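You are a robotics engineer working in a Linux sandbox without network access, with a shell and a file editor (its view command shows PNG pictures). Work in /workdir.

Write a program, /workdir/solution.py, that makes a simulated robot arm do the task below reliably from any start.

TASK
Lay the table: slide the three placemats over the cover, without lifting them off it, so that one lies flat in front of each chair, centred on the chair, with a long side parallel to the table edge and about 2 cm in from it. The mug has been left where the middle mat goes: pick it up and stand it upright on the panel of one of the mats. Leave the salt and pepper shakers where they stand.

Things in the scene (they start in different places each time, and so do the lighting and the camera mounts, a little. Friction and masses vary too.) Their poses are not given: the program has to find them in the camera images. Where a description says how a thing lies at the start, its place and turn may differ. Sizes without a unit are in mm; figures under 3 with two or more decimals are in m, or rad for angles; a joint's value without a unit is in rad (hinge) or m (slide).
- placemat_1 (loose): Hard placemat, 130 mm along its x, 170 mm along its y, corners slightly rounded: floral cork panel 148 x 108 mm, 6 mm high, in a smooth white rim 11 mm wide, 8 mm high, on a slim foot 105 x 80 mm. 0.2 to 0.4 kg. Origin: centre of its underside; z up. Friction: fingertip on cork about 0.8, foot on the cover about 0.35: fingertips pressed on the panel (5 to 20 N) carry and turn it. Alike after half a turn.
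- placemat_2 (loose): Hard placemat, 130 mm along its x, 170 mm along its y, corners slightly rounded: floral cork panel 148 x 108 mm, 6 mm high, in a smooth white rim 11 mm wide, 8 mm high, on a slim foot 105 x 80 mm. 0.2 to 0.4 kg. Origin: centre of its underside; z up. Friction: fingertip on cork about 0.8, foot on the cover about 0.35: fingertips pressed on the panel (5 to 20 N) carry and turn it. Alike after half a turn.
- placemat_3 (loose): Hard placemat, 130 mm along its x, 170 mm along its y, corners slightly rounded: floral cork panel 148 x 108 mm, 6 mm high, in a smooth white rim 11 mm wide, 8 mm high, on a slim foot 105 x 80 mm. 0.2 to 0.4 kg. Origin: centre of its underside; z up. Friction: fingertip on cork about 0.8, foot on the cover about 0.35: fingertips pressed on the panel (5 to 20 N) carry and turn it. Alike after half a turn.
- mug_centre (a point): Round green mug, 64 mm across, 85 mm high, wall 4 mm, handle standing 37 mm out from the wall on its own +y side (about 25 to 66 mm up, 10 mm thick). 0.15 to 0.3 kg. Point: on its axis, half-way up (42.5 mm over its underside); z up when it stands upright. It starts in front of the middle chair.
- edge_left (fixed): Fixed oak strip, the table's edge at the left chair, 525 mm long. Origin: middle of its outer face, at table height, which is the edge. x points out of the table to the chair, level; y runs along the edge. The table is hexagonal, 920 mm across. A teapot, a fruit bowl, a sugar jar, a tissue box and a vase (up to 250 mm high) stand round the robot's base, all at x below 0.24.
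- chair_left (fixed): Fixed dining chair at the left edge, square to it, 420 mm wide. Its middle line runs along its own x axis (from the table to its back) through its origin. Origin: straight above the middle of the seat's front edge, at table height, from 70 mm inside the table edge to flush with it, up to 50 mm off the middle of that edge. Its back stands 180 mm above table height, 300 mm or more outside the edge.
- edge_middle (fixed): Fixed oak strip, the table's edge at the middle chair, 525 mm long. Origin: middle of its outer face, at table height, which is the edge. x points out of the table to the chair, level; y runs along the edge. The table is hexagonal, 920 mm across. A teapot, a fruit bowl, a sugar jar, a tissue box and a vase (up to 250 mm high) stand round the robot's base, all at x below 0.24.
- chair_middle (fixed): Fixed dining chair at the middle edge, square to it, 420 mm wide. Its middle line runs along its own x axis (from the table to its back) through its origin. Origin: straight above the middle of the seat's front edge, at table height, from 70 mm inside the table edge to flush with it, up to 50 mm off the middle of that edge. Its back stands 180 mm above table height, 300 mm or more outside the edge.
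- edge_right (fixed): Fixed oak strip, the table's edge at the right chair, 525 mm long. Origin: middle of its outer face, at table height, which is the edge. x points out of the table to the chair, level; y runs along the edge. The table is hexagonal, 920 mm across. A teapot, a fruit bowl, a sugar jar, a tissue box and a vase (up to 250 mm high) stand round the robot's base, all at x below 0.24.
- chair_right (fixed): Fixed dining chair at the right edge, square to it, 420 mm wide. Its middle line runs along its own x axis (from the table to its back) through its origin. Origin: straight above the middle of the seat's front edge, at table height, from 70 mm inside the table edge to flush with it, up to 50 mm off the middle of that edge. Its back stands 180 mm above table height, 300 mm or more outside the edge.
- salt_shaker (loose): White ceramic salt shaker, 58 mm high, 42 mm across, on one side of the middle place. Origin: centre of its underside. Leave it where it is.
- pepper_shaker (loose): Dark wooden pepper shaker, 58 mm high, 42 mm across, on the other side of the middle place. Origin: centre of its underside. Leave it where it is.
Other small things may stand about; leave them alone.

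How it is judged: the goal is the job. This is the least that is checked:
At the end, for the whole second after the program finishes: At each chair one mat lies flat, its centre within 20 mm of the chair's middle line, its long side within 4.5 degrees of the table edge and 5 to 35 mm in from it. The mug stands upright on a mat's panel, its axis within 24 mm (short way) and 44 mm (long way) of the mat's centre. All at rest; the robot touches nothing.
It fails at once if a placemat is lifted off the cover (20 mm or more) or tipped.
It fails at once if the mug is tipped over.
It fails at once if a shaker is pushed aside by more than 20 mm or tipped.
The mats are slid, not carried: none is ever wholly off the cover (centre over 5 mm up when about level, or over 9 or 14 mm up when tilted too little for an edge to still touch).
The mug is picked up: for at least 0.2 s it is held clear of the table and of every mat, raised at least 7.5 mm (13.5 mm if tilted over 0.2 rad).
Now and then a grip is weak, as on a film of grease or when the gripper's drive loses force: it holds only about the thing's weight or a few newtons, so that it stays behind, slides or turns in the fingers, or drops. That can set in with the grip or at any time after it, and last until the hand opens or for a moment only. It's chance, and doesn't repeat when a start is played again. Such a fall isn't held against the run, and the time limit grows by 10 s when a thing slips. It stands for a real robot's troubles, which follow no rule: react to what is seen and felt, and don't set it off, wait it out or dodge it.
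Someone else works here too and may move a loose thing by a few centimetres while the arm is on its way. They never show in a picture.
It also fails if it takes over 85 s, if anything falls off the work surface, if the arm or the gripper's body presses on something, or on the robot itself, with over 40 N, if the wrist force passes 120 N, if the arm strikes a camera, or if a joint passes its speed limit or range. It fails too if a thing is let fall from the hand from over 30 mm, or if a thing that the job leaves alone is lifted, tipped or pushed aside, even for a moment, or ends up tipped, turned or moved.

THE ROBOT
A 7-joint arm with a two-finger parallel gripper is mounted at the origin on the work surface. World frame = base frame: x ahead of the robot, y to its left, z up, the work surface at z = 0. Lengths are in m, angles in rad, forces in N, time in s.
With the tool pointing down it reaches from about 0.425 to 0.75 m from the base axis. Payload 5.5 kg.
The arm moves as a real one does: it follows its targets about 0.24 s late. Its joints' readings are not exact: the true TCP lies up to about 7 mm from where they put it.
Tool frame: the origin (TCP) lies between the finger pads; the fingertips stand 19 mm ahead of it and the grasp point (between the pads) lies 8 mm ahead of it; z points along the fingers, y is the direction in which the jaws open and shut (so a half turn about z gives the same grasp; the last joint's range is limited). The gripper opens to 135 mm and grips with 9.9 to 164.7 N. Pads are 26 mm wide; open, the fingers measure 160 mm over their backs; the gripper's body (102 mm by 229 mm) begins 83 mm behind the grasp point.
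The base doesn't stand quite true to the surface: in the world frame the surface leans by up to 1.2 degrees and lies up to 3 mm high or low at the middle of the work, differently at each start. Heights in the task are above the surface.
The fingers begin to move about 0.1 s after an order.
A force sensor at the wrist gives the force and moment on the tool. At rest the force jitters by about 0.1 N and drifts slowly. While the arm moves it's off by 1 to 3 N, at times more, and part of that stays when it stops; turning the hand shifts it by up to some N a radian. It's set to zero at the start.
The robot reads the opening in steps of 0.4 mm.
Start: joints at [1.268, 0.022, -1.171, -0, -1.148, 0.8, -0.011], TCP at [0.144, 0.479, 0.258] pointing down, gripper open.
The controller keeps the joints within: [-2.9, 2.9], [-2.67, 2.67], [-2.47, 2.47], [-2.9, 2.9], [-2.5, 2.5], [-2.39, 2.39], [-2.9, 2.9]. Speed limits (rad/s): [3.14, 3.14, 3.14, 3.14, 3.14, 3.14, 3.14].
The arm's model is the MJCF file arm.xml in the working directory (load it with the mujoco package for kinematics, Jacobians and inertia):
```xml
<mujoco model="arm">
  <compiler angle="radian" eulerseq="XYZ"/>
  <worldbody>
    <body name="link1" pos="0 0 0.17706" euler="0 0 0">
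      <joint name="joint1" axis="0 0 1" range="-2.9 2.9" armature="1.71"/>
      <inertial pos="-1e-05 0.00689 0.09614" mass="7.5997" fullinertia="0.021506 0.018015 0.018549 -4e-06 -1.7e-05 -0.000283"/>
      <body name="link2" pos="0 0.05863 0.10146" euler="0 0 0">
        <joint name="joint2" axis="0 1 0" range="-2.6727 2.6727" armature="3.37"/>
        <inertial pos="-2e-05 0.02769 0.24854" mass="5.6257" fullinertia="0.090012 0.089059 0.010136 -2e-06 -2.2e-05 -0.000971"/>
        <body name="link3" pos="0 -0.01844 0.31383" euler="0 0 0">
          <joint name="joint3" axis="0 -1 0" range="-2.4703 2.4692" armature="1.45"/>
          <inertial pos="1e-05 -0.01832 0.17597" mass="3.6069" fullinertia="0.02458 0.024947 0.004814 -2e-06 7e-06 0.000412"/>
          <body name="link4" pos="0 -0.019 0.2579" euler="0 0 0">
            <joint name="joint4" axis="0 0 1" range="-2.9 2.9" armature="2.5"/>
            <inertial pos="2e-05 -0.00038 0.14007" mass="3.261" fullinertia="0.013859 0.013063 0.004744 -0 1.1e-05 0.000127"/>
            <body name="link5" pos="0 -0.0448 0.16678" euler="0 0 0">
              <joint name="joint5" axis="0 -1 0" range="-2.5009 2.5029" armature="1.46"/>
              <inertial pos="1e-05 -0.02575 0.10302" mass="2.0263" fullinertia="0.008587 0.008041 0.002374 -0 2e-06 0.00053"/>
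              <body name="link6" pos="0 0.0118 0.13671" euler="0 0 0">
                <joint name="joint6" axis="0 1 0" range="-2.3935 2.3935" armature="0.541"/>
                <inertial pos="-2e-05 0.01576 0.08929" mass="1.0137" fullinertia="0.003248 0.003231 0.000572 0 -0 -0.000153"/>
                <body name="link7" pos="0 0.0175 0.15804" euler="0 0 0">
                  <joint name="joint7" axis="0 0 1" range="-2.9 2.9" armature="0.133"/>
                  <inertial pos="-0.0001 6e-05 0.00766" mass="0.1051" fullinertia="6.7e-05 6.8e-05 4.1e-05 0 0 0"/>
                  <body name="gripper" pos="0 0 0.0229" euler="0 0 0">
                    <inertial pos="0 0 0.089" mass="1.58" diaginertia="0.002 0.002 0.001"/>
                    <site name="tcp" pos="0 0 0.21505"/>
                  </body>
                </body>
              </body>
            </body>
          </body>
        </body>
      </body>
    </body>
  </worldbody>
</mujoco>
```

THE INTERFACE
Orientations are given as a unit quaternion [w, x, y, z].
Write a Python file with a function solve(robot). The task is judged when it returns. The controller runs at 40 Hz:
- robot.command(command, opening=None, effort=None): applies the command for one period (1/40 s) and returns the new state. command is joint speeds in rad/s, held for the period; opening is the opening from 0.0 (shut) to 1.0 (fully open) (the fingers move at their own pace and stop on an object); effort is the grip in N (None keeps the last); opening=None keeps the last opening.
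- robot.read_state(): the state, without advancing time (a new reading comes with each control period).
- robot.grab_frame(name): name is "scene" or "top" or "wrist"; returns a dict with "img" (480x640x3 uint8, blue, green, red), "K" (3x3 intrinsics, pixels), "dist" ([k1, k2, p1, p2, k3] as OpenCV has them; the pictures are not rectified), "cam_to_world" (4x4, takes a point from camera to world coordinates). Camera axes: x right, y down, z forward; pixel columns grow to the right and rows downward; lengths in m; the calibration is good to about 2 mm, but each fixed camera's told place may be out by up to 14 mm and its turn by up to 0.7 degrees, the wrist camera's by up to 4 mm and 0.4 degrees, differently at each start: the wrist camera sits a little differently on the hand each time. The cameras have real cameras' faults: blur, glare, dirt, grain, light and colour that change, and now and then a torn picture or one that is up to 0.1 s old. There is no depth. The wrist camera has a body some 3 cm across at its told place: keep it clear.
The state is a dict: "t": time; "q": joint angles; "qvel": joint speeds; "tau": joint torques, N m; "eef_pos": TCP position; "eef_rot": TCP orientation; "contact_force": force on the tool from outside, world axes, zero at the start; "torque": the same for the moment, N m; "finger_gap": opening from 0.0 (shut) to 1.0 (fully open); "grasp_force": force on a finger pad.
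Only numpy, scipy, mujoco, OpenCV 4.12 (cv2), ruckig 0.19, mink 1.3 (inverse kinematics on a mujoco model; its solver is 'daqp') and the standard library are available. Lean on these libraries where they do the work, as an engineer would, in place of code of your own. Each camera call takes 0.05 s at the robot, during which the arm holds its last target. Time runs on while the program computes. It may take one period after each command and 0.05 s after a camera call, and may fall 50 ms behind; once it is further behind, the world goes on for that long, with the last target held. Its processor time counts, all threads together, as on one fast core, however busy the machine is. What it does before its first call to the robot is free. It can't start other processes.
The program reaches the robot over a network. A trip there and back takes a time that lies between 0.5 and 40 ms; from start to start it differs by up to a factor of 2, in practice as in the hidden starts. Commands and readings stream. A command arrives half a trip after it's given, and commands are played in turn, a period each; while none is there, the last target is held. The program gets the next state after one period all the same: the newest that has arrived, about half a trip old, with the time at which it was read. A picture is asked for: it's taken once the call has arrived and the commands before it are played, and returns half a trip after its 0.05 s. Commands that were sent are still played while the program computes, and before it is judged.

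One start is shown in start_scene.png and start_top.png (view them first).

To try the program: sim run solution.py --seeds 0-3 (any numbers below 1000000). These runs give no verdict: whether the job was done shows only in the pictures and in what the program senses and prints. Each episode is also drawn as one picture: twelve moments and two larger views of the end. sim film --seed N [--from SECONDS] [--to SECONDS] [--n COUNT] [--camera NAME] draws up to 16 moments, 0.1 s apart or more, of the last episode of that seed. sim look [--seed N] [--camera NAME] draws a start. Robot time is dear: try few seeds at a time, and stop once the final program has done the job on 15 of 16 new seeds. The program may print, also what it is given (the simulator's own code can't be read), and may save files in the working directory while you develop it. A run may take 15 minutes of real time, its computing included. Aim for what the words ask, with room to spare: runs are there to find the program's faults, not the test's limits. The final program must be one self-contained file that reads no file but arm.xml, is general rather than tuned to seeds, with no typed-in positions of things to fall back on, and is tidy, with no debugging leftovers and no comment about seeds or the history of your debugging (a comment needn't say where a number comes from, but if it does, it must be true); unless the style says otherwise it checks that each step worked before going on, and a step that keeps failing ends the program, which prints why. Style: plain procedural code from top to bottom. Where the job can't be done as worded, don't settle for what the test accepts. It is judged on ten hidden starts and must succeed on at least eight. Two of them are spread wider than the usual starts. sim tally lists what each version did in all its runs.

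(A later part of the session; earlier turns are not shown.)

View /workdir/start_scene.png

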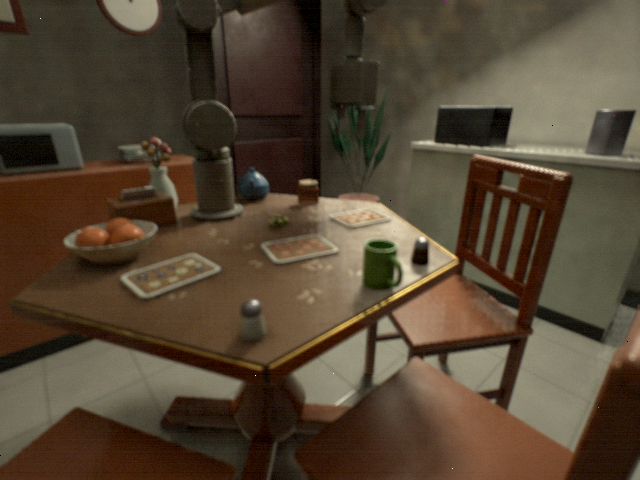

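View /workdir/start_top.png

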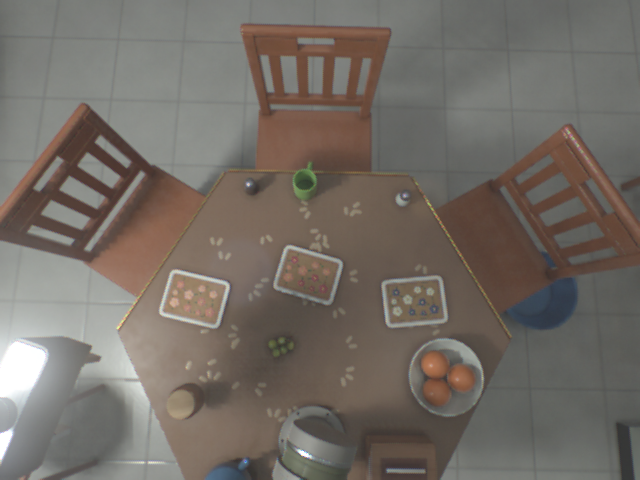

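```bash
cd /workdir; cat > solution.py <<'E'
"""Lay the table: slide three placemats to the chairs and stand the mug on one of them.

The top camera measures the table's edges, the chairs and everything on the cover. The wrist camera ties
those measurements to the arm and finds each thing again just before it is touched. Mats are slid under two
fingertips, with the wrist sensor keeping the pressure steady and shared between the fingers.

Lengths are in m, angles in rad. A pose on the table is (x, y, yaw); a pose of the hand is (x, y, z, yaw),
pointing down, with the jaws across the yaw direction and the wrist camera behind.
"""
from types import SimpleNamespace

import cv2
import mink
import mujoco
import numpy as np
import ruckig
from scipy.optimize import least_squares, linear_sum_assignment
from scipy.spatial.transform import Rotation

cv2.setNumThreads(1)

# The things
MAT_HALF = np.array([0.065, 0.085])
RIM_WIDTH, RIM_TOP, PANEL_TOP = 0.011, 0.008, 0.006
APOTHEM, STRIP_WIDTH, EDGE_GAP = 0.460, 0.006, 0.020
PLACES, EDGE_TURNS = ("left", "middle", "right"), np.radians([60.0, 0.0, -60.0])
CHAIR_WIDTH = 0.420
MUG_RADIUS, MUG_HEIGHT, HANDLE_REACH = 0.032, 0.085, 0.069
WORK_AREA = np.array([0.15, -0.58]), np.array([0.80, 0.58])

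# The robot
DT, TIME_LIMIT = 1 / 40, 85.0
FINGERTIP, FINGER_THICKNESS, FULL_OPENING = 0.019, 0.0125, 0.135
SENSOR_TO_FINGERTIP = 0.234
WRIST_ROWS = 335  # below this row the gripper's body fills the wrist picture
JOINT_PLAY = 0.0032 * np.array([1, 1, 1, 0, 1, 0, 1])  # how far friction holds a joint back in contact

# The way of working
SURVEY_HEIGHT, HOVER_HEIGHT = 0.30, 0.16
PRESS_FORCE, PRESS_OPENING = 14.0, 0.092
GRIP_FORCE, GRIP_HEIGHT, CARRY_LIFT = 40.0, 0.028, 0.024
MARGIN, MAP_STEP = 0.022, 0.002
MAT_TOLERANCE = np.array([0.008, 0.011, np.radians(2.5)])
MUG_TOLERANCE = np.array([0.015, 0.030])


class Failure(Exception):
    """The job cannot go on."""


# ---------------------------------------------------------------- plane geometry

def unit(angle):
    return np.stack([np.cos(angle), np.sin(angle)], -1)


def turn(angle):
    return np.array([unit(angle), unit(angle + np.pi / 2)]).T


def wrap(angle, period=2 * np.pi):
    return (angle + period / 2) % period - period / 2


def bearing(point):
    return np.arctan2(point[1], point[0])


def placed(points, pose):
    return points @ turn(pose[2]).T + pose[:2]


def local(points, pose):
    return (points - pose[:2]) @ turn(pose[2])


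def mat_error(pose, goal):
    return np.array([*local(pose[:2], goal), wrap(pose[2] - goal[2], np.pi)])


def box(half):
    return np.asarray(half) * [[1, 1], [-1, 1], [-1, -1], [1, -1], [1, 1]]


def stations(corners, count, trim):
    """Points along an anticlockwise polyline, clear of its corners, with their outward normals."""
    points, normals = [], []
    for a, b in zip(corners[:-1], corners[1:]):
        along = (b - a) / np.linalg.norm(b - a)
        points.append(np.linspace(a + trim * along, b - trim * along, count))
        normals.append(np.tile([along[1], -along[0]], (count, 1)))
    return np.vstack(points), np.vstack(normals)


CIRCLE = unit(np.linspace(0, 2 * np.pi, 32, endpoint=False))
HANDLE = box([(HANDLE_REACH - MUG_RADIUS) / 2, 0.005]) + [(HANDLE_REACH + MUG_RADIUS) / 2, 0]
MAT_OUTLINE = stations(box(MAT_HALF), 11, 0.003)[0]
RIM_LINE = box(MAT_HALF - RIM_WIDTH / 2)
TABLE_LINE = unit(np.radians([-90, -30, 30, 90])) * APOTHEM / np.cos(np.pi / 6)
STRIP_LINE = np.array([[-STRIP_WIDTH / 2, -0.26], [-STRIP_WIDTH / 2, 0.26]])


# ---------------------------------------------------------------- pictures and level maps

def picture(arm, name, count):
    """Several frames merged into one, against grain and torn pictures."""
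    frames = [arm.robot.grab_frame(name) for _ in range(count)]
    stack = np.array([f["img"][:WRIST_ROWS if name == "wrist" else None] for f in frames], np.float32)
    image = stack.mean(0) if count < 3 else (stack.sum(0) - stack.min(0) - stack.max(0)) / (count - 2)
    return dict(frames[-1], img=image)


def eye(frame):
    return frame["cam_to_world"][:3, 3]


def sample(frame, xy, z):
    """Colours at a 2-D array of points at height z, and which of the points are in the picture."""
    points = np.dstack([xy, np.full(xy.shape[:2], z)]) - eye(frame)
    points = (points @ frame["cam_to_world"][:3, :3]).astype(np.float32)
    x, y = points[..., 0] / points[..., 2], points[..., 1] / points[..., 2]
    k1, k2, p1, p2, k3 = frame["dist"].astype(np.float32)
    (fx, _, cx), (_, fy, cy), _ = frame["K"].astype(np.float32)
    r2 = np.minimum(x * x + y * y, 1.5)
    radial = 1 + r2 * (k1 + r2 * (k2 + r2 * k3))
    u = fx * (x * radial + 2 * p1 * x * y + p2 * (r2 + 2 * x * x)) + cx
    v = fy * (y * radial + 2 * p2 * x * y + p1 * (r2 + 2 * y * y)) + cy
    rows, columns = frame["img"].shape[:2]
    seen = (u >= 0) & (u <= columns - 1) & (v >= 0) & (v <= rows - 1) & (points[..., 2] > 0)
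    return cv2.remap(frame["img"], u, v, cv2.INTER_LINEAR, borderMode=cv2.BORDER_REPLICATE), seen


def shown_at(frame, xy, height, z):
    """Where points at the given height show on a map made for height z."""
    camera = eye(frame)
    return camera[:2] + (xy - camera[:2]) * (camera[2] - z) / (camera[2] - height)


def true_place(frame, xy, z, scale):
    """Where in space a thing is that shows at xy on a map made for height z, magnified by scale."""
    return eye(frame) + (np.array([*xy, z]) - eye(frame)) / scale


def grid(low, high, step):
    """Points of a level map: x grows with the column, y with the row."""
    return np.dstack(np.meshgrid(np.arange(low[0], high[0], step), np.arange(low[1], high[1], step)))


def fill(points, shape):
    """Mask of the convex hull of shape on the map with these points."""
    pixels = np.round((shape - points[0, 0]) / (points[0, 1, 0] - points[0, 0, 0]) * 16).astype(np.int32)
    return cv2.fillConvexPoly(np.zeros(points.shape[:2], np.uint8), cv2.convexHull(pixels), 1, shift=4) > 0


def blur(image, sigma):
    return cv2.GaussianBlur(image, (0, 0), sigma)


def disc(size):
    return cv2.getStructuringElement(cv2.MORPH_ELLIPSE, (size, size))


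def whiteness(colours):
    return colours.min(-1)


def yellowness(colours):
    return colours[..., 1] - colours[..., 0]


def greenness(colours):
    return np.log(colours + 10) @ np.float32([-0.3, 1.0, -0.7])


def match_line(frame, points, z, feature, line, yaws):
    """How well a bright polyline fits with its origin at each point of a map, and at which yaw."""
    step = points[0, 1, 0] - points[0, 0, 0]
    colours, seen = sample(frame, points, z)
    bright = feature(colours)
    ridges = (blur(bright, 0.8) - blur(bright, 2.5)) * seen
    ridges /= np.sqrt(blur(ridges ** 2, 5) + 0.1 * np.mean(ridges ** 2) + 1e-6)
    half = int(np.linalg.norm(line, axis=1).max() / step) + 2
    scores = []
    for yaw in yaws:
        pixels = np.round((line @ turn(yaw).T / step + half) * 16).astype(np.int32)
        kernel = cv2.polylines(np.zeros((2 * half + 1,) * 2, np.float32), [pixels], False, 1, shift=4)
        scores.append(cv2.filter2D(ridges, -1, kernel / kernel.sum(), borderType=cv2.BORDER_CONSTANT))
    return np.max(scores, 0), yaws[np.argmax(scores, 0)]


def fit_line(frame, pose, z, model, feature, width, reaches):
    """Refine the pose of a bright band, searching across it as far as each reach (mm) in turn.

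    Returns the pose, the apparent scale and which of the model's stations agree with them.
    """
    points, normals = model
    fit = guess = np.array([*pose, 1.0])
    band = round(width * 1000) | 1
    for reach in reaches:
        across = np.arange(-reach - band - band // 2, reach + band + band // 2 + 1) * 0.001
        centres, out = placed(points * fit[3], fit), normals @ turn(fit[2]).T
        lines = centres[:, None] + across[:, None] * out[:, None]
        aside = out[:, None, ::-1] * [-0.003, 0.003]
        samples = [sample(frame, lines + k * aside, z) for k in (-1, 0, 1)]
        profile = cv2.blur(np.mean([feature(colours) for colours, _ in samples], 0), (band, 1))
        inner = np.arange(2 * reach + 1) + band + band // 2
        ridge = (profile[:, inner] - (profile[:, inner - band] + profile[:, inner + band]) / 2) * samples[1][1][:, inner]
        strength = ridge.max(1)
        weight = np.clip(strength / max(np.percentile(strength, 75), 1e-3), 0, 1)
        found = centres + across[inner[ridge.argmax(1)], None] * out

        def misses(p):
            return np.sum((found - placed(points * p[3], p)) * out, 1)

        fit = least_squares(lambda p: np.append(weight * misses(p), 0.02 * (p - guess)), fit,
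                            loss="cauchy", f_scale=0.0015, x_scale=[1, 1, 10, 10], max_nfev=15).x
    return fit[:3], fit[3], (np.abs(misses(fit)) < 0.003) & (weight > 0.15)


# ---------------------------------------------------------------- finding things

def find_edges(frame, low, high):
    """Poses of the three strips' outer faces, x pointing outwards, or None. The table's centre is within low, high."""
    points = grid(np.asarray(low) - [0.02, 0.56], np.asarray(high) + [0.49, 0.56], 0.004)
    score, yaw = match_line(frame, points, 0.0, yellowness, TABLE_LINE, np.radians(np.arange(-6, 7, 1.5)))
    score[np.any((points < low) | (points > high), -1)] = -1
    best = np.unravel_index(score.argmax(), score.shape)
    table, scale, _ = fit_line(frame, [*points[best], yaw[best]], 0.0, stations(TABLE_LINE, 40, 0.02),
                               yellowness, STRIP_WIDTH, (25, 12))
    edges = []
    for angle in table[2] + EDGE_TURNS:
        guess = [*(table[:2] + (scale * APOTHEM + STRIP_WIDTH / 2) * unit(angle)), angle]
        edge, _, agree = fit_line(frame, guess, 0.0, stations(STRIP_LINE, 50, 0.02), yellowness, STRIP_WIDTH, (12, 5))
        if agree.sum() < 10:
            return None
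        edges.append(edge)
    return np.array(edges)


def corners(edges):
    """The two points where the middle edge meets the others."""
    normals = unit(edges[:, 2])
    offsets = np.sum(normals * edges[:, :2], 1)
    return np.array([np.linalg.solve(normals[pair], offsets[pair]) for pair in ([0, 1], [1, 2])])


def find_chair(frame, edge):
    """Offset of the chair's middle line along its edge, from the two sides of the seat, or None."""
    points = grid((0.015, -0.3), (0.115, 0.3), 0.001)[:, ::4]
    colours = np.log(sample(frame, placed(points, edge), 0.0)[0] + 10)
    slope = np.median(cv2.Sobel(blur(colours, 1.5), -1, 0, 1, ksize=1), 1)
    redder = slope[:, 2] - slope[:, 1]
    onto_seat = 2 * redder + 0.5 * np.sign(blur(redder, 2).ravel()) * np.linalg.norm(slope, axis=1)
    along = points[:, 0, 1]
    widths = along[None] - along[:, None]
    contrast = np.sqrt(np.outer(np.maximum(onto_seat, 0), np.maximum(-onto_seat, 0)))
    # The seat lies below the table top, so from above it looks narrower than it is.
    contrast[(widths < 0.76 * CHAIR_WIDTH) | (widths > 0.83 * CHAIR_WIDTH)] = 0
    first, last = np.unravel_index(contrast.argmax(), contrast.shape)
    if contrast[first, last] < 3 * np.median(np.abs(onto_seat)):
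        return None
    camera = local(eye(frame)[:2], edge)[1]
    return camera + ((along[first] + along[last]) / 2 - camera) * CHAIR_WIDTH / widths[first, last]


def fit_mat(frame, guess, floor, share):
    """The mat near guess, if at least this share of its rim shows: its pose, and the floor's height by its size."""
    z = floor + RIM_TOP
    pose, scale, agree = fit_line(frame, guess, z, stations(RIM_LINE, 14, 0.014), whiteness, RIM_WIDTH, (14, 5))
    if agree.mean() < share or abs(scale - 1) > 0.08:
        return None
    return SimpleNamespace(shown=pose, pose=np.array([*true_place(frame, pose[:2], z, scale)[:2], pose[2]]),
                           floor=true_place(frame, pose[:2], z, scale)[2] - RIM_TOP)


def find_mats(frame, low, high, count, floor, share):
    """Up to count mats with their centres between low and high, best first."""
    points = grid(low - 0.11, high + 0.11, 0.004)
    score, yaw = match_line(frame, points, floor + RIM_TOP, whiteness, RIM_LINE, np.radians(np.arange(-90, 90, 5)))
    score[np.any((points < low) | (points > high), -1)] = -1
    mats = []
    for _ in range(count + 1):
        best = np.unravel_index(score.argmax(), score.shape)
        mat = fit_mat(frame, [*points[best], yaw[best]], floor, share)
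        mats += [mat] if mat else []
        if len(mats) == count:
            break
        score[np.linalg.norm(points - points[best], axis=-1) < (0.12 if mat else 0.02)] = -1
    return mats


def mug_outline(frame, points, z, shape, heights):
    """Mask of an upright prism, as the camera sees it, on a map made for height z."""
    return fill(points, np.vstack([shown_at(frame, shape, height, z) for height in heights]))


def find_mug(frame, low, high, floor):
    """Pose of the upright mug, yaw being the handle's direction, or None."""
    z = floor + MUG_HEIGHT / 2
    points = grid(low, high, 0.0015)
    colours, seen = sample(frame, points, z)
    green = greenness(blur(colours, 1.0))
    core = cv2.erode(blur(green, 2), np.ones((15, 15))) - 10 * ~seen
    peak = np.unravel_index(core.argmax(), core.shape)
    window = tuple(slice(max(i - 90, 0), i + 90) for i in peak)
    centre, points, green, seen = points[peak], points[window], green[window], seen[window]
    inside = np.percentile(green[np.linalg.norm(points - centre, axis=-1) < 0.03], 40)
    level = 0.5 * np.median(green[seen]) + 0.5 * min(inside, np.median(green[seen]) + 0.6)
    parts = cv2.findContours(np.uint8((green > level) & seen), cv2.RETR_EXTERNAL, cv2.CHAIN_APPROX_SIMPLE)[0]
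    if not parts:
        return None
    mask = cv2.drawContours(np.zeros(green.shape, np.uint8), [max(parts, key=cv2.contourArea)], 0, 1, -1)
    body = cv2.morphologyEx(mask, cv2.MORPH_OPEN, disc(31)) > 0
    if not body.any():
        return None
    centre = points[body].mean(0)
    for _ in range(6):
        model = mug_outline(frame, points, z, centre + MUG_RADIUS * CIRCLE, (floor, floor + MUG_HEIGHT)) & seen
        if not model.any():
            return None
        centre = centre + 0.9 * (points[body].mean(0) - points[model].mean(0))
    if (body & model).sum() < 0.7 * (body | model).sum():
        return None
    votes = np.where(body | model | ~seen, 0, mask - 0.4)
    heights = floor + np.array([0.025, 0.066])
    yaw = max(np.radians(np.arange(-180, 180, 5)),
              key=lambda a: votes[mug_outline(frame, points, z, placed(HANDLE, [*centre, a]), heights)].sum())
    return np.array([*centre, yaw])


def find_clutter(frame, scene):
    """Mask of the outlines of whatever stands on the cover besides the mats and the mug."""
    points = scene.points
    colours, seen = sample(frame, points, 0.0)
    # The opening wipes out the cover's small bright print; asking for a change of hue leaves out most shadows.
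    colours = cv2.morphologyEx(np.log(blur(colours, 1.0) + 10), cv2.MORPH_OPEN, disc(11))
    shade = cv2.morphologyEx(colours, cv2.MORPH_GRADIENT, np.ones((4, 4))).max(-1)
    hue = cv2.morphologyEx(colours[..., 2:] - colours[..., :2], cv2.MORPH_GRADIENT, np.ones((5, 5))).max(-1)
    mask = (shade > 0.10) & (hue > 0.08) & seen & (scene.inside > 0.014)
    for pose in (*scene.mats, *scene.goals):
        mask &= ~fill(points, placed(box(MAT_HALF + 0.016), pose))
    for shape in (MUG_RADIUS * CIRCLE, HANDLE):
        grown = (shape[:, None] + 0.016 * CIRCLE).reshape(-1, 2)
        mask &= ~mug_outline(frame, points, 0.0, placed(grown, scene.mug), (0.0, MUG_HEIGHT))
    _, labels, stats, _ = cv2.connectedComponentsWithStats(np.uint8(mask))
    return mask & (stats[:, cv2.CC_STAT_AREA] >= 15)[labels]


# ---------------------------------------------------------------- planning

def distance_map(mask):
    """Distance to the mask, negative within it."""
    outside, inside = (cv2.distanceTransform(np.uint8(m), cv2.DIST_L2, 3) for m in (~mask, mask))
    return np.minimum((outside - inside) * MAP_STEP, 1.0)


def look_up(scene, distances, xy):
    cells = np.rint((xy - scene.points[0, 0]) / MAP_STEP).astype(int)
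    return distances[cells[..., 1].clip(0, distances.shape[0] - 1), cells[..., 0].clip(0, distances.shape[1] - 1)]


def clearances(scene, distances, outline, poses):
    """Least distance from an outline to the obstacles, for each of an array of poses."""
    along, across = unit(poses[..., None, 2]), unit(poses[..., None, 2] + np.pi / 2)
    return look_up(scene, distances, poses[..., None, :2] + outline[:, :1] * along + outline[:, 1:] * across).min(-1)


def curves(controls, count):
    """Points on cubic Bezier curves."""
    s = np.linspace(0, 1, count)[:, None]
    return np.hstack([(1 - s) ** 3, 3 * s * (1 - s) ** 2, 3 * s ** 2 * (1 - s), s ** 3]) @ controls


def plan(scene, obstacles, outline, start, goal):
    """A short, smooth path of poses that keeps an outline on the table and away from the obstacles."""
    distances = np.minimum(distance_map(obstacles), scene.inside + MARGIN - 0.008)
    bends = grid((-0.14, -0.14), (0.141, 0.141), 0.02).reshape(-1, 2)
    controls = []
    for turned in ((1 / 3, 2 / 3), (0, 0), (0, 1), (1, 1)):
        lines = np.tile(np.linspace(start, goal, 4), (len(bends), 1, 1))
        lines[:, 1:3, :2] += bends[:, None]
        lines[:, 1:3, 2] = start[2] + np.array(turned) * (goal[2] - start[2])
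        controls.extend(lines)
    paths = curves(np.array(controls), 20)
    crowding = np.maximum(MARGIN - clearances(scene, distances, outline, paths), 0)
    lengths = np.linalg.norm(np.diff(paths, axis=1) * [1, 1, 0.1], axis=-1)
    cost = np.sum(lengths * (1 + (crowding[:, 1:] + crowding[:, :-1]) ** 2 / 0.012 ** 2), 1)
    return curves(controls[cost.argmin()], 80)


def mug_offset(scene, index):
    return np.abs(local(scene.mug[:2], scene.mats[index]))


def mug_host(scene):
    """Index of the mat in whose middle the mug stands, or None."""
    return next((i for i in range(3) if np.all(mug_offset(scene, i) < MUG_TOLERANCE)), None)


def plan_slide(scene, index):
    """Path of a mat to its place, and how much closer it comes to the other mats and the mug than is safe."""
    things = np.zeros(scene.points.shape[:2], bool)
    for other in {0, 1, 2} - {index}:
        things |= fill(scene.points, placed(box(MAT_HALF), scene.mats[other]))
    if mug_host(scene) != index:
        things |= fill(scene.points, placed(MUG_RADIUS * CIRCLE, scene.mug)) | fill(scene.points, placed(HANDLE, scene.mug))
    start, goal = scene.mats[index].copy(), scene.goals[index]
    start[2] = bearing(start) + wrap(start[2] - bearing(start), np.pi)
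    goal = np.array([*goal[:2], start[2] + wrap(goal[2] - start[2], np.pi)])
    if abs(goal[2] - bearing(goal)) > 1.9:
        goal[2] = scene.goals[index][2]
    path = plan(scene, things | scene.clutter, MAT_OUTLINE, start, goal)
    room = clearances(scene, distance_map(things), MAT_OUTLINE, path)
    return path, min(max(room[0], 0.0) - 0.003, 0.010) - room.min()


def plan_grasp(scene):
    """Yaw of the hand and opening of the jaws that keep the fingers clear of the handle and of the clutter."""
    distances = distance_map(scene.clutter)
    options = []
    for yaw in bearing(scene.mug) + np.radians(np.arange(-100, 101, 5)):
        askew = abs(wrap(yaw - scene.mug[2], np.pi))
        for opening in (FULL_OPENING, 0.115, 0.095):
            fingers = stations(box([0.013, opening / 2 + FINGER_THICKNESS]), 9, 0.0)[0]
            room = clearances(scene, distances, fingers, np.array([*scene.mug[:2], yaw]))
            cost = askew + 0.3 * abs(yaw - bearing(scene.mug)) - 5 * opening + 60 * max(MARGIN - room, 0)
            options += [(cost, yaw, opening)] if askew < 0.7 else []
    return min(options)[1:]


# ---------------------------------------------------------------- moving the arm

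def hand_rotation(yaw):
    return Rotation.from_euler("ZY", [yaw, np.pi]).as_matrix()


def connect(robot):
    model = mujoco.MjModel.from_xml_path("arm.xml")
    arm = SimpleNamespace(robot=robot, ik=mink.Configuration(model), trim=np.zeros(7), sense=np.zeros(7))
    arm.tasks = [mink.FrameTask("tcp", "site", position_cost=1.0, orientation_cost=0.5),
                 mink.PostureTask(model, cost=[0, 0, 0, 0, 0, 0.003, 0])]
    arm.limits = [mink.ConfigurationLimit(model), mink.VelocityLimit(model, {f"joint{i}": 2.4 for i in range(1, 8)})]
    arm.state = robot.read_state()
    arm.ik.update(arm.state["q"])
    arm.tasks[1].set_target(arm.state["q"])
    tcp = arm.ik.get_transform_frame_to_world("tcp", "site").as_matrix()
    arm.pose = arm.home = np.array([*tcp[:3, 3], bearing(-tcp[:, 0])])
    return arm


def step(arm, pose, trim=None, **grip):
    """One control period towards a hand pose. The trim is added to the joint targets, and fades if not renewed."""
    arm.pose = np.array(pose, float)
    rotation = mink.SO3.from_matrix(hand_rotation(arm.pose[3]))
    arm.tasks[0].set_target(mink.SE3.from_rotation_and_translation(rotation, arm.pose[:3]))
    arm.speeds = mink.solve_ik(arm.ik, arm.tasks, DT, "daqp", damping=1e-6, limits=arm.limits)
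    arm.ik.integrate_inplace(arm.speeds, DT)
    arm.sense = np.where(np.abs(arm.speeds) > 0.004, np.sign(arm.speeds), arm.sense)
    trim = 0.85 * arm.trim if trim is None else trim
    arm.state = arm.robot.command(arm.speeds + (trim - arm.trim) / DT, **grip)
    arm.trim = trim


def ramp(length, speed, acceleration):
    """Fractions of the way, one per period, of a smooth move."""
    order, motion = ruckig.InputParameter(1), ruckig.Trajectory(1)
    length = max(length, 1e-4)
    order.target_position, order.max_velocity = [length], [speed]
    order.max_acceleration, order.max_jerk = [acceleration], [10 * acceleration]
    ruckig.Ruckig(1).calculate(order, motion)
    times = np.minimum(np.arange(DT, motion.duration + DT, DT), motion.duration)
    return np.array([motion.at_time(t)[0][0] for t in times]) / length


def timed(path, speed, turn_rate):
    """A path of table poses resampled to one pose per period."""
    lengths = np.linalg.norm(np.diff(path, axis=0) * [1, 1, speed / turn_rate], axis=1)
    along = np.append(0, np.cumsum(lengths))
    return np.transpose([np.interp(ramp(along[-1], speed, 2.5 * speed) * along[-1], along, c) for c in path.T])


def move(arm, goal, speed=0.55, trim=None, **grip):
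    """Move the hand freely, swinging round the base."""
    start, end = (np.array([np.hypot(p[0], p[1]), bearing(p), p[2], p[3]]) for p in (arm.pose, goal))
    for s in ramp(np.max(np.abs(end - start) / [1, 2, 1, 3.5]), speed, 2.5 * speed):
        radius, angle, z, yaw = start + s * (end - start)
        step(arm, [*(radius * unit(angle)), z, yaw], trim, **grip)


def rise(arm, z):
    move(arm, [*arm.pose[:2], max(z, arm.pose[2]), arm.pose[3]], trim=arm.trim)


def settle(arm, **grip):
    for count in range(40):
        step(arm, arm.pose, **grip)
        if count > 6 and np.abs(arm.state["qvel"]).max() < 0.02:
            break


def lower_to_contact(arm, lowest, speed, force):
    """Lower the resting hand until it meets the force or reaches the lowest height. Says whether it met it."""
    rest = arm.state["contact_force"][2]
    while arm.pose[2] > lowest:
        step(arm, arm.pose - [0, 0, speed * DT, 0])
        if arm.state["contact_force"][2] - rest > force:
            return True
    return False


def set_jaws(arm, opening, effort=None):
    """Open or shut the jaws and return the gap at which they come to rest."""
    gaps = []
    while len(gaps) < 10 or (np.ptp(gaps[-4:]) > 0.0005 and len(gaps) < 100):
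        step(arm, arm.pose, opening=opening / FULL_OPENING, effort=effort)
        gaps.append(arm.state["finger_gap"] * FULL_OPENING)
    return gaps[-1]


# ---------------------------------------------------------------- sliding a mat

def touch_panel(arm, floor):
    """Set the fingertips down on the panel below. Returns the state of the pressure control, or None."""
    zero = arm.state
    if not lower_to_contact(arm, floor + PANEL_TOP + FINGERTIP - 0.014, 0.008, 3.0):
        return None
    press = SimpleNamespace(zero=zero, sense=arm.sense, tilt=np.zeros(7), lift=0.0008, force=0.0, balance=0.0)
    press.floor = arm.state["eef_pos"][2] - FINGERTIP - PANEL_TOP
    return press


def press_step(arm, press, pose):
    """One period of pressing at a table pose: hold the force, and tilt the hand so that both fingers bear it."""
    axes = hand_rotation(arm.pose[3])
    force = arm.state["contact_force"] - press.zero["contact_force"]
    moment = arm.state["torque"] - press.zero["torque"] - np.cross(SENSOR_TO_FINGERTIP * axes[:, 2], force)
    press.force = force[2]
    if press.force > 3:
        press.balance = np.clip(moment @ axes[:, 0] / (press.force * (PRESS_OPENING + FINGER_THICKNESS) / 2), -1, 1)
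    else:
        press.balance = 0.0

    # Joints 4 and 6 tilt the hand with next to no change of height.
    tilting = press.balance * (arm.ik.data.xaxis @ axes[:, 0]) * [0, 0, 0, 1, 0, 1, 0]
    press.tilt = np.clip(press.tilt + 0.017 * DT * tilting, -0.05, 0.05)

    # Joints at rest stick, so easing off is slow then: it would only pile up until they move again.
    excess = np.clip(press.force - PRESS_FORCE, -12, 15)
    sticking = excess > 0 and np.abs(arm.speeds[1:3]).max() < 0.01
    press.lift = np.clip(press.lift + (0.00004 if sticking else 0.00028) * DT * excess, -0.015, 0.015)
    upwards = np.zeros(7)
    upwards[[1, 2, 4]] = np.linalg.lstsq(arm.ik.get_frame_jacobian("tcp", "site")[:, [1, 2, 4]], [0, 0, -1, 0, 0, 0])[0]

    trim = (press.tilt + 0.0045 * tilting + (press.lift + 0.00007 * excess) * upwards
            + JOINT_PLAY * (arm.sense - press.sense))
    step(arm, [*pose[:2], arm.pose[2], pose[2]], trim)


def level_hand(arm, press):
    """Press on the spot until the load has come over to the second finger. Says whether the hand is pressing."""
    first = 0.0
    for count in range(100):
        press_step(arm, press, arm.pose[[0, 1, 3]])
        if press.force > 0.5 * PRESS_FORCE and count > 8:
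            first = first or np.sign(press.balance)
            if first * press.balance < 0.6:
                break
    return press.force > 0.5 * PRESS_FORCE


def drag(arm, press, path):
    """Take the pressing hand along a path, waiting wherever the pressure is lacking. Says whether it arrived."""
    waited = 0
    for pose in [*timed(path, 0.085, 0.55), *[path[-1]] * 14]:
        press_step(arm, press, pose)
        while press.force < 0.3 * PRESS_FORCE:
            waited += 1
            if waited > 100:
                return False
            press_step(arm, press, pose)
    return True


def approach_mat(arm, scene, index):
    """Bring the fingertips to just above the middle of a mat's panel. Returns the mat as the wrist camera sees it."""
    pose = scene.mats[index] + scene.offsets[index]
    yaw = bearing(pose) + wrap(pose[2] - bearing(pose), np.pi)
    move(arm, [*pose[:2], HOVER_HEIGHT, yaw], opening=PRESS_OPENING / FULL_OPENING, effort=GRIP_FORCE)
    for _ in range(3):
        settle(arm)
        found = find_mats(picture(arm, "wrist", 2), pose[:2] - 0.07, pose[:2] + 0.07, 1, scene.floors[index], 0.5)
        if not found:
            continue
        mat = found[0]
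        pose, yaw = mat.pose, yaw + wrap(mat.pose[2] - yaw, np.pi)
        if np.linalg.norm(pose[:2] - arm.pose[:2]) > 0.015:
            move(arm, [*pose[:2], HOVER_HEIGHT, yaw])
            continue
        move(arm, [*pose[:2], mat.floor + RIM_TOP + FINGERTIP + 0.007, yaw], speed=0.35)
        settle(arm)
        close = fit_mat(picture(arm, "wrist", 1), pose, mat.floor, 0.4)
        if close and np.all(np.abs(mat_error(close.pose, pose)) < [0.006, 0.006, 0.06]):
            return mat
        rise(arm, HOVER_HEIGHT)
    return None


def slide_mat(arm, scene, index):
    """Slide a mat to its place. Returns what went wrong, or None."""
    mat = approach_mat(arm, scene, index)
    if mat is None:
        return "the wrist camera did not find the mat"
    # A small difference between the two cameras is their error here; a large one means the mat was moved.
    difference = np.append(mat.pose[:2] - scene.mats[index][:2], wrap(mat.pose[2] - scene.mats[index][2], np.pi))
    if np.linalg.norm(difference[:2]) < 0.014 and abs(difference[2]) < 0.04:
        scene.offsets[index, :2] = difference[:2]
    scene.mats[index] = mat.pose - scene.offsets[index]
    path = plan_slide(scene, index)[0] + scene.offsets[index]
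    path[:, 2] += np.pi * np.round((arm.pose[3] - path[0, 2]) / np.pi)
    goal = path[-1]

    press = touch_panel(arm, mat.floor)
    if press is None or not level_hand(arm, press):
        return "the fingers did not bear on the panel"
    scene.floors[index] = press.floor
    # Levelling has shifted the fingertips, and the mat with them.
    drift = np.append(arm.state["eef_pos"][:2] - arm.pose[:2], 0)
    path = path - np.linspace(0, 1, len(path))[:, None] * drift
    for _ in range(4):
        if not drag(arm, press, path):
            return "the fingers lost the panel"
        hand = np.append(arm.state["eef_pos"][:2], arm.pose[3])
        held = find_mats(picture(arm, "wrist", 2), hand[:2] - 0.02, hand[:2] + 0.02, 1, mat.floor, 0.4)
        if not held:
            return "the mat was lost from under the fingers"
        scene.mats[index] = held[0].pose - scene.offsets[index]
        left = np.append(goal[:2] - held[0].pose[:2], wrap(goal[2] - held[0].pose[2], np.pi))
        if np.linalg.norm(left[:2]) < 0.004 and abs(left[2]) < np.radians(1.2):
            return None
        if np.any(np.abs(mat_error(held[0].pose, hand)) > [0.015, 0.012, 0.35]):
            return "the mat slipped under the fingers"
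        path = np.linspace(arm.pose[[0, 1, 3]], arm.pose[[0, 1, 3]] + left, 2)
    return None if in_place(scene, index) else "the mat did not follow the fingers"


# ---------------------------------------------------------------- moving the mug

def approach_mug(arm, scene, floor):
    """Bring the open jaws to just above the mug. Returns its pose as the wrist camera sees it, or None."""
    height = floor + MUG_HEIGHT + FINGERTIP + 0.035
    for _ in range(4):
        yaw, opening = plan_grasp(scene)
        move(arm, [*scene.mug[:2], height, yaw], opening=1.0, effort=GRIP_FORCE)
        settle(arm)
        mug = find_mug(picture(arm, "wrist", 2), arm.pose[:2] - 0.16, arm.pose[:2] + 0.16, floor)
        if mug is None:
            height = floor + 0.22
            continue
        scene.mug = mug
        if np.linalg.norm(mug[:2] - arm.pose[:2]) < 0.012 and abs(wrap(mug[2] - yaw, np.pi)) < 0.8:
            return opening
    return None


def held_mug(arm, level=None):
    """Where the wrist picture shows green, and the level at which it was cut."""
    green = greenness(cv2.resize(picture(arm, "wrist", 1)["img"], None, fx=0.25, fy=0.25, interpolation=cv2.INTER_AREA))
    level = level or np.median(green) + 0.3
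    return green > level, level


def mug_has_slipped(arm, gripped):
    """Whether the mug sits differently in the jaws than when it was gripped, in two pictures running."""
    mask, level, gap = gripped
    if abs(arm.state["finger_gap"] * FULL_OPENING - gap) > 0.004:
        return True
    return all(np.sum(held_mug(arm, level)[0] ^ mask) > 0.12 * mask.sum() for _ in range(2))


def set_mug_down(arm, scene, lowest, opening):
    settle(arm)
    if lower_to_contact(arm, lowest, 0.012, 5.0):
        step(arm, [*arm.pose[:2], arm.state["eef_pos"][2], arm.pose[3]])
    set_jaws(arm, opening)
    scene.mug[:2] = arm.pose[:2]


def move_mug(arm, scene, index):
    """Pick the mug up and stand it in the middle of a mat. Returns what went wrong, or None."""
    on_mat = any(np.all(mug_offset(scene, i) < MAT_HALF) for i in range(3))
    floor = np.mean(scene.floors[[0, 2]]) + on_mat * PANEL_TOP
    opening = approach_mug(arm, scene, floor)
    if opening is None:
        return "the wrist camera did not find the mug"
    grip_height = GRIP_HEIGHT + FINGERTIP
    move(arm, [*scene.mug[:2], arm.pose[2] - 0.015, arm.pose[3]], opening=opening / FULL_OPENING)
    move(arm, [*scene.mug[:2], floor + grip_height, arm.pose[3]], speed=0.2)
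    settle(arm)
    gap = set_jaws(arm, 0.0, GRIP_FORCE)
    if abs(gap - 2 * MUG_RADIUS) > 0.005:
        set_jaws(arm, opening)
        return "the jaws did not close on the mug's wall"
    gripped = *held_mug(arm), gap

    # The mug travels just clear of the mats, and round the clutter.
    start, goal = arm.pose[[0, 1, 3]], scene.mats[index] + scene.offsets[index]
    goal[2] = start[2] + wrap(goal[2] - start[2], np.pi)
    if abs(goal[2] - bearing(goal)) > 2.0:
        goal[2] = bearing(goal) + wrap(goal[2] - bearing(goal), np.pi)
    handle = scene.mug[2] - start[2]
    outline = np.vstack([0.048 * CIRCLE, placed(HANDLE, [0, 0, handle])])
    path = plan(scene, scene.clutter, outline, start, goal)
    panel = scene.floors[index] + PANEL_TOP + grip_height
    height = max(floor, scene.floors[index]) + CARRY_LIFT + grip_height
    move(arm, [*arm.pose[:2], height, arm.pose[3]], speed=0.15)
    settle(arm)
    poses = timed(path, 0.15, 1.0)
    for count, pose in enumerate(poses):
        if count % 12 == 0 and mug_has_slipped(arm, gripped):
            break
        step(arm, [*pose[:2], height, pose[2]])
    else:
        move(arm, [*goal[:2], height, goal[2]])
        settle(arm)
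    scene.mug[2] = arm.pose[3] + handle
    if mug_has_slipped(arm, gripped):
        scene.deadline = TIME_LIMIT + 10
        set_mug_down(arm, scene, floor + grip_height - 0.004, PRESS_OPENING)
        return "the mug slipped in the jaws"
    move(arm, [*goal[:2], panel + 0.009, goal[2]], speed=0.1)
    set_mug_down(arm, scene, panel - 0.012, 0.11)
    scene.mug[:2] -= scene.offsets[index, :2]
    return None


# ---------------------------------------------------------------- the job

def top_picture(arm, scene, count):
    frame = picture(arm, "top", count)
    frame["cam_to_world"] = frame["cam_to_world"].copy()
    frame["cam_to_world"][:2, 3] += scene.shift
    return frame


def update_things(scene, frame, share):
    """Take the mats and the mug from a top picture, as far as it shows them. Says whether it showed them all."""
    found = np.array([mat.shown for mat in find_mats(frame, WORK_AREA[0] + 0.08, WORK_AREA[1] - 0.08, 3, 0.0, share)])
    if len(found):
        distances = np.linalg.norm(scene.mats[:, None, :2] - found[:, :2], axis=-1)
        old, new = linear_sum_assignment(distances ** 2)
        scene.mats[old] = found[new]
    mug = find_mug(frame, WORK_AREA[0] + [0.1, 0], WORK_AREA[1], 0.0)
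    if mug is not None:
        scene.mug = mug
    return len(found) == 3 and mug is not None


def look_from_above(arm):
    """The first look with the top camera: the frame, the edges, the places of the mats, and the loose things."""
    for _ in range(4):
        frame = picture(arm, "top", 5)
        edges = find_edges(frame, (0.1, -0.12), (0.4, 0.12))
        if edges is None:
            continue
        chairs = [find_chair(frame, edge) for edge in edges]
        if None in chairs:
            continue
        goals = np.array([[*placed(np.array([-EDGE_GAP - MAT_HALF[0], chair]), edge), edge[2]]
                          for edge, chair in zip(edges, chairs)])
        scene = SimpleNamespace(edges=edges, goals=goals, mats=goals.copy(), mug=None)
        if update_things(scene, frame, 0.6):
            return frame, scene
    raise Failure("the top camera does not show the table's edges, the chairs, three mats and the mug")


def look_from_wrist(arm, scene):
    """Look at the table's two corners from the wrist. Returns the frame and the shift from top camera to arm."""
    edge, wanted = scene.edges[1], corners(scene.edges)
    centre = placed(np.array([-APOTHEM, 0]), edge)
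    move(arm, [*placed(np.array([-0.08, 0]), edge), SURVEY_HEIGHT, edge[2]])
    for _ in range(3):
        settle(arm)
        frame = picture(arm, "wrist", 2)
        edges = find_edges(frame, centre - 0.05, centre + 0.05)
        if edges is not None:
            seen = corners(edges)
            scale = np.linalg.norm(seen[0] - seen[1]) / np.linalg.norm(wanted[0] - wanted[1])
            if abs(scale - 1) < 0.05:
                return frame, true_place(frame, seen.mean(0), 0.0, scale)[:2] - wanted.mean(0)
    raise Failure("the wrist camera does not show the table's corners")


def survey(arm):
    """Everything on and round the table, in the arm's coordinates."""
    top, scene = look_from_above(arm)
    wrist, scene.shift = look_from_wrist(arm, scene)
    top["cam_to_world"][:2, 3] += scene.shift
    for poses in (scene.edges, scene.goals, scene.mats, scene.mug):
        poses[..., :2] += scene.shift
    scene.points = grid(*WORK_AREA, MAP_STEP)
    scene.inside = np.min([-local(scene.points, edge)[..., 0] for edge in scene.edges], 0)
    scene.clutter = find_clutter(top, scene) | find_clutter(wrist, scene)
    scene.offsets, scene.floors, scene.deadline = np.zeros((3, 3)), np.zeros(3), TIME_LIMIT
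    return scene


def inspect(arm, scene):
    """Move out of the top camera's way and measure everything again."""
    move(arm, arm.home)
    settle(arm)
    if not any(update_things(scene, top_picture(arm, scene, 4), 0.6) for _ in range(3)):
        raise Failure("the top camera no longer shows three mats and an upright mug")


def in_place(scene, index):
    return np.all(np.abs(mat_error(scene.mats[index], scene.goals[index])) < MAT_TOLERANCE)


def next_job(scene):
    """What to do next, as (action, index of the mat), or None if the table is laid."""
    blocked = {}
    for index in (2, 0, 1):
        if in_place(scene, index):
            continue
        under_mug = np.all(mug_offset(scene, index) < MAT_HALF + MUG_RADIUS / 2)
        if under_mug and mug_offset(scene, index).max() > 0.008:
            break
        blocked[index] = plan_slide(scene, index)[1]
        if blocked[index] <= 0:
            return slide_mat, index
    else:
        if mug_host(scene) is not None:
            return (slide_mat, min(blocked, key=blocked.get)) if blocked else None
    hosts = [i for i in range(3) if in_place(scene, i)] or [0, 2]
    return move_mug, min(hosts, key=lambda i: np.linalg.norm(scene.mats[i, :2] - scene.mug[:2]))


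def lay_table(arm):
    scene = survey(arm)
    inspected, troubles = False, 0
    while True:
        job = next_job(scene)
        if job is None and inspected:
            return scene
        if job is None:
            inspect(arm, scene)
            inspected = True
            continue
        action, index = job
        if arm.state["t"] > scene.deadline - (10 if action is slide_mat else 13):
            raise Failure("there is no time for another move")
        trouble = action(arm, scene, index)
        rise(arm, HOVER_HEIGHT - 0.02)
        print(f"{arm.state['t']:.1f} s: {action.__name__} ({PLACES[index]}): {trouble or 'done'}")
        inspected = bool(trouble)
        if trouble:
            troubles += 1
            if troubles > 4:
                raise Failure(f"too many failed attempts; the last time {trouble}")
            inspect(arm, scene)


def solve(robot):
    arm = connect(robot)
    try:
        scene = lay_table(arm)
    except Failure as failure:
        print("Stopped:", failure)
        settle(arm)
        return
    for place, mat, goal in zip(PLACES, scene.mats, scene.goals):
        outwards, sideways, askew = mat_error(mat, goal)
        print(f"{place} mat: {1000 * (EDGE_GAP - outwards):.0f} mm from the edge, {1000 * sideways:+.0f} mm off the "
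              f"chair's line, {np.degrees(askew):+.1f} degrees")
    host = mug_host(scene)
    print(f"The table is laid; the mug is {1000 * np.linalg.norm(mug_offset(scene, host)):.0f} mm from the middle of "
          f"the {PLACES[host]} mat.")
E
cat > dev/tail.py <<'E'

import pickle as _pk, time as _tm
_R={'log':[],'frames':[],'ev':[]}
class _Rec:
    def __init__(s,r): s.r=r
    def read_state(s): return s.r.read_state()
    def command(s,*a,**k): return s.r.command(*a,**k)
    def grab_frame(s,n):
        f=s.r.grab_frame(n); _R['frames'].append((_R['log'][-1][0] if _R['log'] else 0,n,dict(f,cam_to_world=f['cam_to_world'].copy()))); return f
_step=step
_P=[0,0]
def step(arm,pose,trim=None,**g):
    _step(arm,pose,trim,**g); s=arm.state
    _R['log'].append(np.r_[s['t'],arm.pose,s['eef_pos'],s['contact_force'],s['finger_gap'],s['grasp_force'],_P,arm.trim,s['q']]); _P[:]=0,0
_ps=press_step
def press_step(arm,press,pose):
    _P[:]=press.force,press.balance; _ps(arm,press,pose)
def _now(): return _R['log'][-1][0] if _R['log'] else 0
def _wrap(name,show):
    f=globals()[name]
    def g(*a,**k):
        r=f(*a,**k); m=show(r,*a)
        if m is not None: print('   [%.1f] %s %s'%(_now(),name,m))
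        return r
    g.__name__=name; globals()[name]=g
np.set_printoptions(precision=1,suppress=True,linewidth=200)
_k=np.array([1000,1000,57.3])
def _sv(r,*a): _R['scene']=_pk.loads(_pk.dumps(r)); _R['live']=r; return f'shift {r.shift*1000}'
_wrap('survey',_sv)
_wrap('approach_mat',lambda r,arm,sc,i: r and f'diff {np.append(r.pose[:2]-sc.mats[i][:2],wrap(r.pose[2]-sc.mats[i][2],np.pi))*_k} floor {r.floor*1000:.1f}')
_wrap('touch_panel',lambda r,*a: r and f'{r.floor*1000:.1f}')
def _dr(r,arm,p,path): _R['ev'].append(('drag',path)); return f'{r} {(path[-1]-path[0])*_k}'
_wrap('drag',_dr)
def _pl(r,*a): _R['ev'].append(('plan',r))
_wrap('plan',_pl)
_wrap('slide_mat',lambda r,arm,sc,i: f'err {mat_error(sc.mats[i],sc.goals[i])*_k}')
_wrap('find_mug',lambda r,*a: 'None' if r is None else r*_k)
_wrap('set_jaws',lambda r,*a: f'{r*1000:.1f}')
_wrap('inspect',lambda r,arm,sc: np.array([mat_error(m,g)*_k for m,g in zip(sc.mats,sc.goals)]).ravel())
_solve=solve
def solve(robot):
    try: _solve(_Rec(robot))
    finally:
        _R['log']=np.array(_R['log']); _pk.dump(_R,open('dev/run_%.2f.pkl'%_tm.time(),'wb'))
E
cat > dev/t3.py <<'E'
import pickle,time,sys
sys.path.insert(0,'.')
from solution import *
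np.set_printoptions(precision=3,suppress=True,linewidth=200)
out=[]
for i in range(16):
    d=pickle.load(open(f'dev/c{i}.pkl','rb')); it=iter(d['top']*9)
    arm=SimpleNamespace(robot=SimpleNamespace(grab_frame=lambda n: next(it)))
    t0=time.time(); f,sc=look_from_above(arm); t1=time.time()
    sc.points=grid(*WORK_AREA,MAP_STEP); sc.inside=np.min([-local(sc.points,e)[...,0] for e in sc.edges],0)
    sc.clutter=find_clutter(f,sc); t2=time.time()
    im=sample(f,sc.points,0)[0].astype(np.uint8); im[sc.clutter]=(0,0,255); seq=[]
    def dr(p,c): cv2.polylines(im,[np.int32((p-sc.points[0,0])/MAP_STEP)],False,c)
    for k in range(6):
        t3=time.time(); j=next_job(sc); t4=time.time()
        if j is None: break
        seq.append((j[0].__name__,j[1],round(t4-t3,2)))
        if j[0] is slide_mat:
            p,b=plan_slide(sc,j[1]); seq.append(round(b,3))
            for q in p[::11]: dr(placed(box(MAT_HALF),q),(255,100,0))
            dr(p[:,:2],(0,255,255)); sc.mats[j[1]]=p[-1]
        else:
            y,o=plan_grasp(sc); dr(placed(box([.013,o/2+.0125]),[*sc.mug[:2],y]),(255,0,255)); sc.mug[:2]=sc.mats[j[1]][:2]
    print(i,np.degrees(sc.edges[:,2]),round(t1-t0,2),round(t2-t1,2),seq)
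    out.append(im.transpose(1,0,2)[::-1,::-1])
out=out[:15]
cv2.imwrite('dev/m.png',np.vstack([np.hstack(out[i:i+3]) for i in range(0,15,3)]))
E
OMP_NUM_THREADS=1 python dev/t3.py
```

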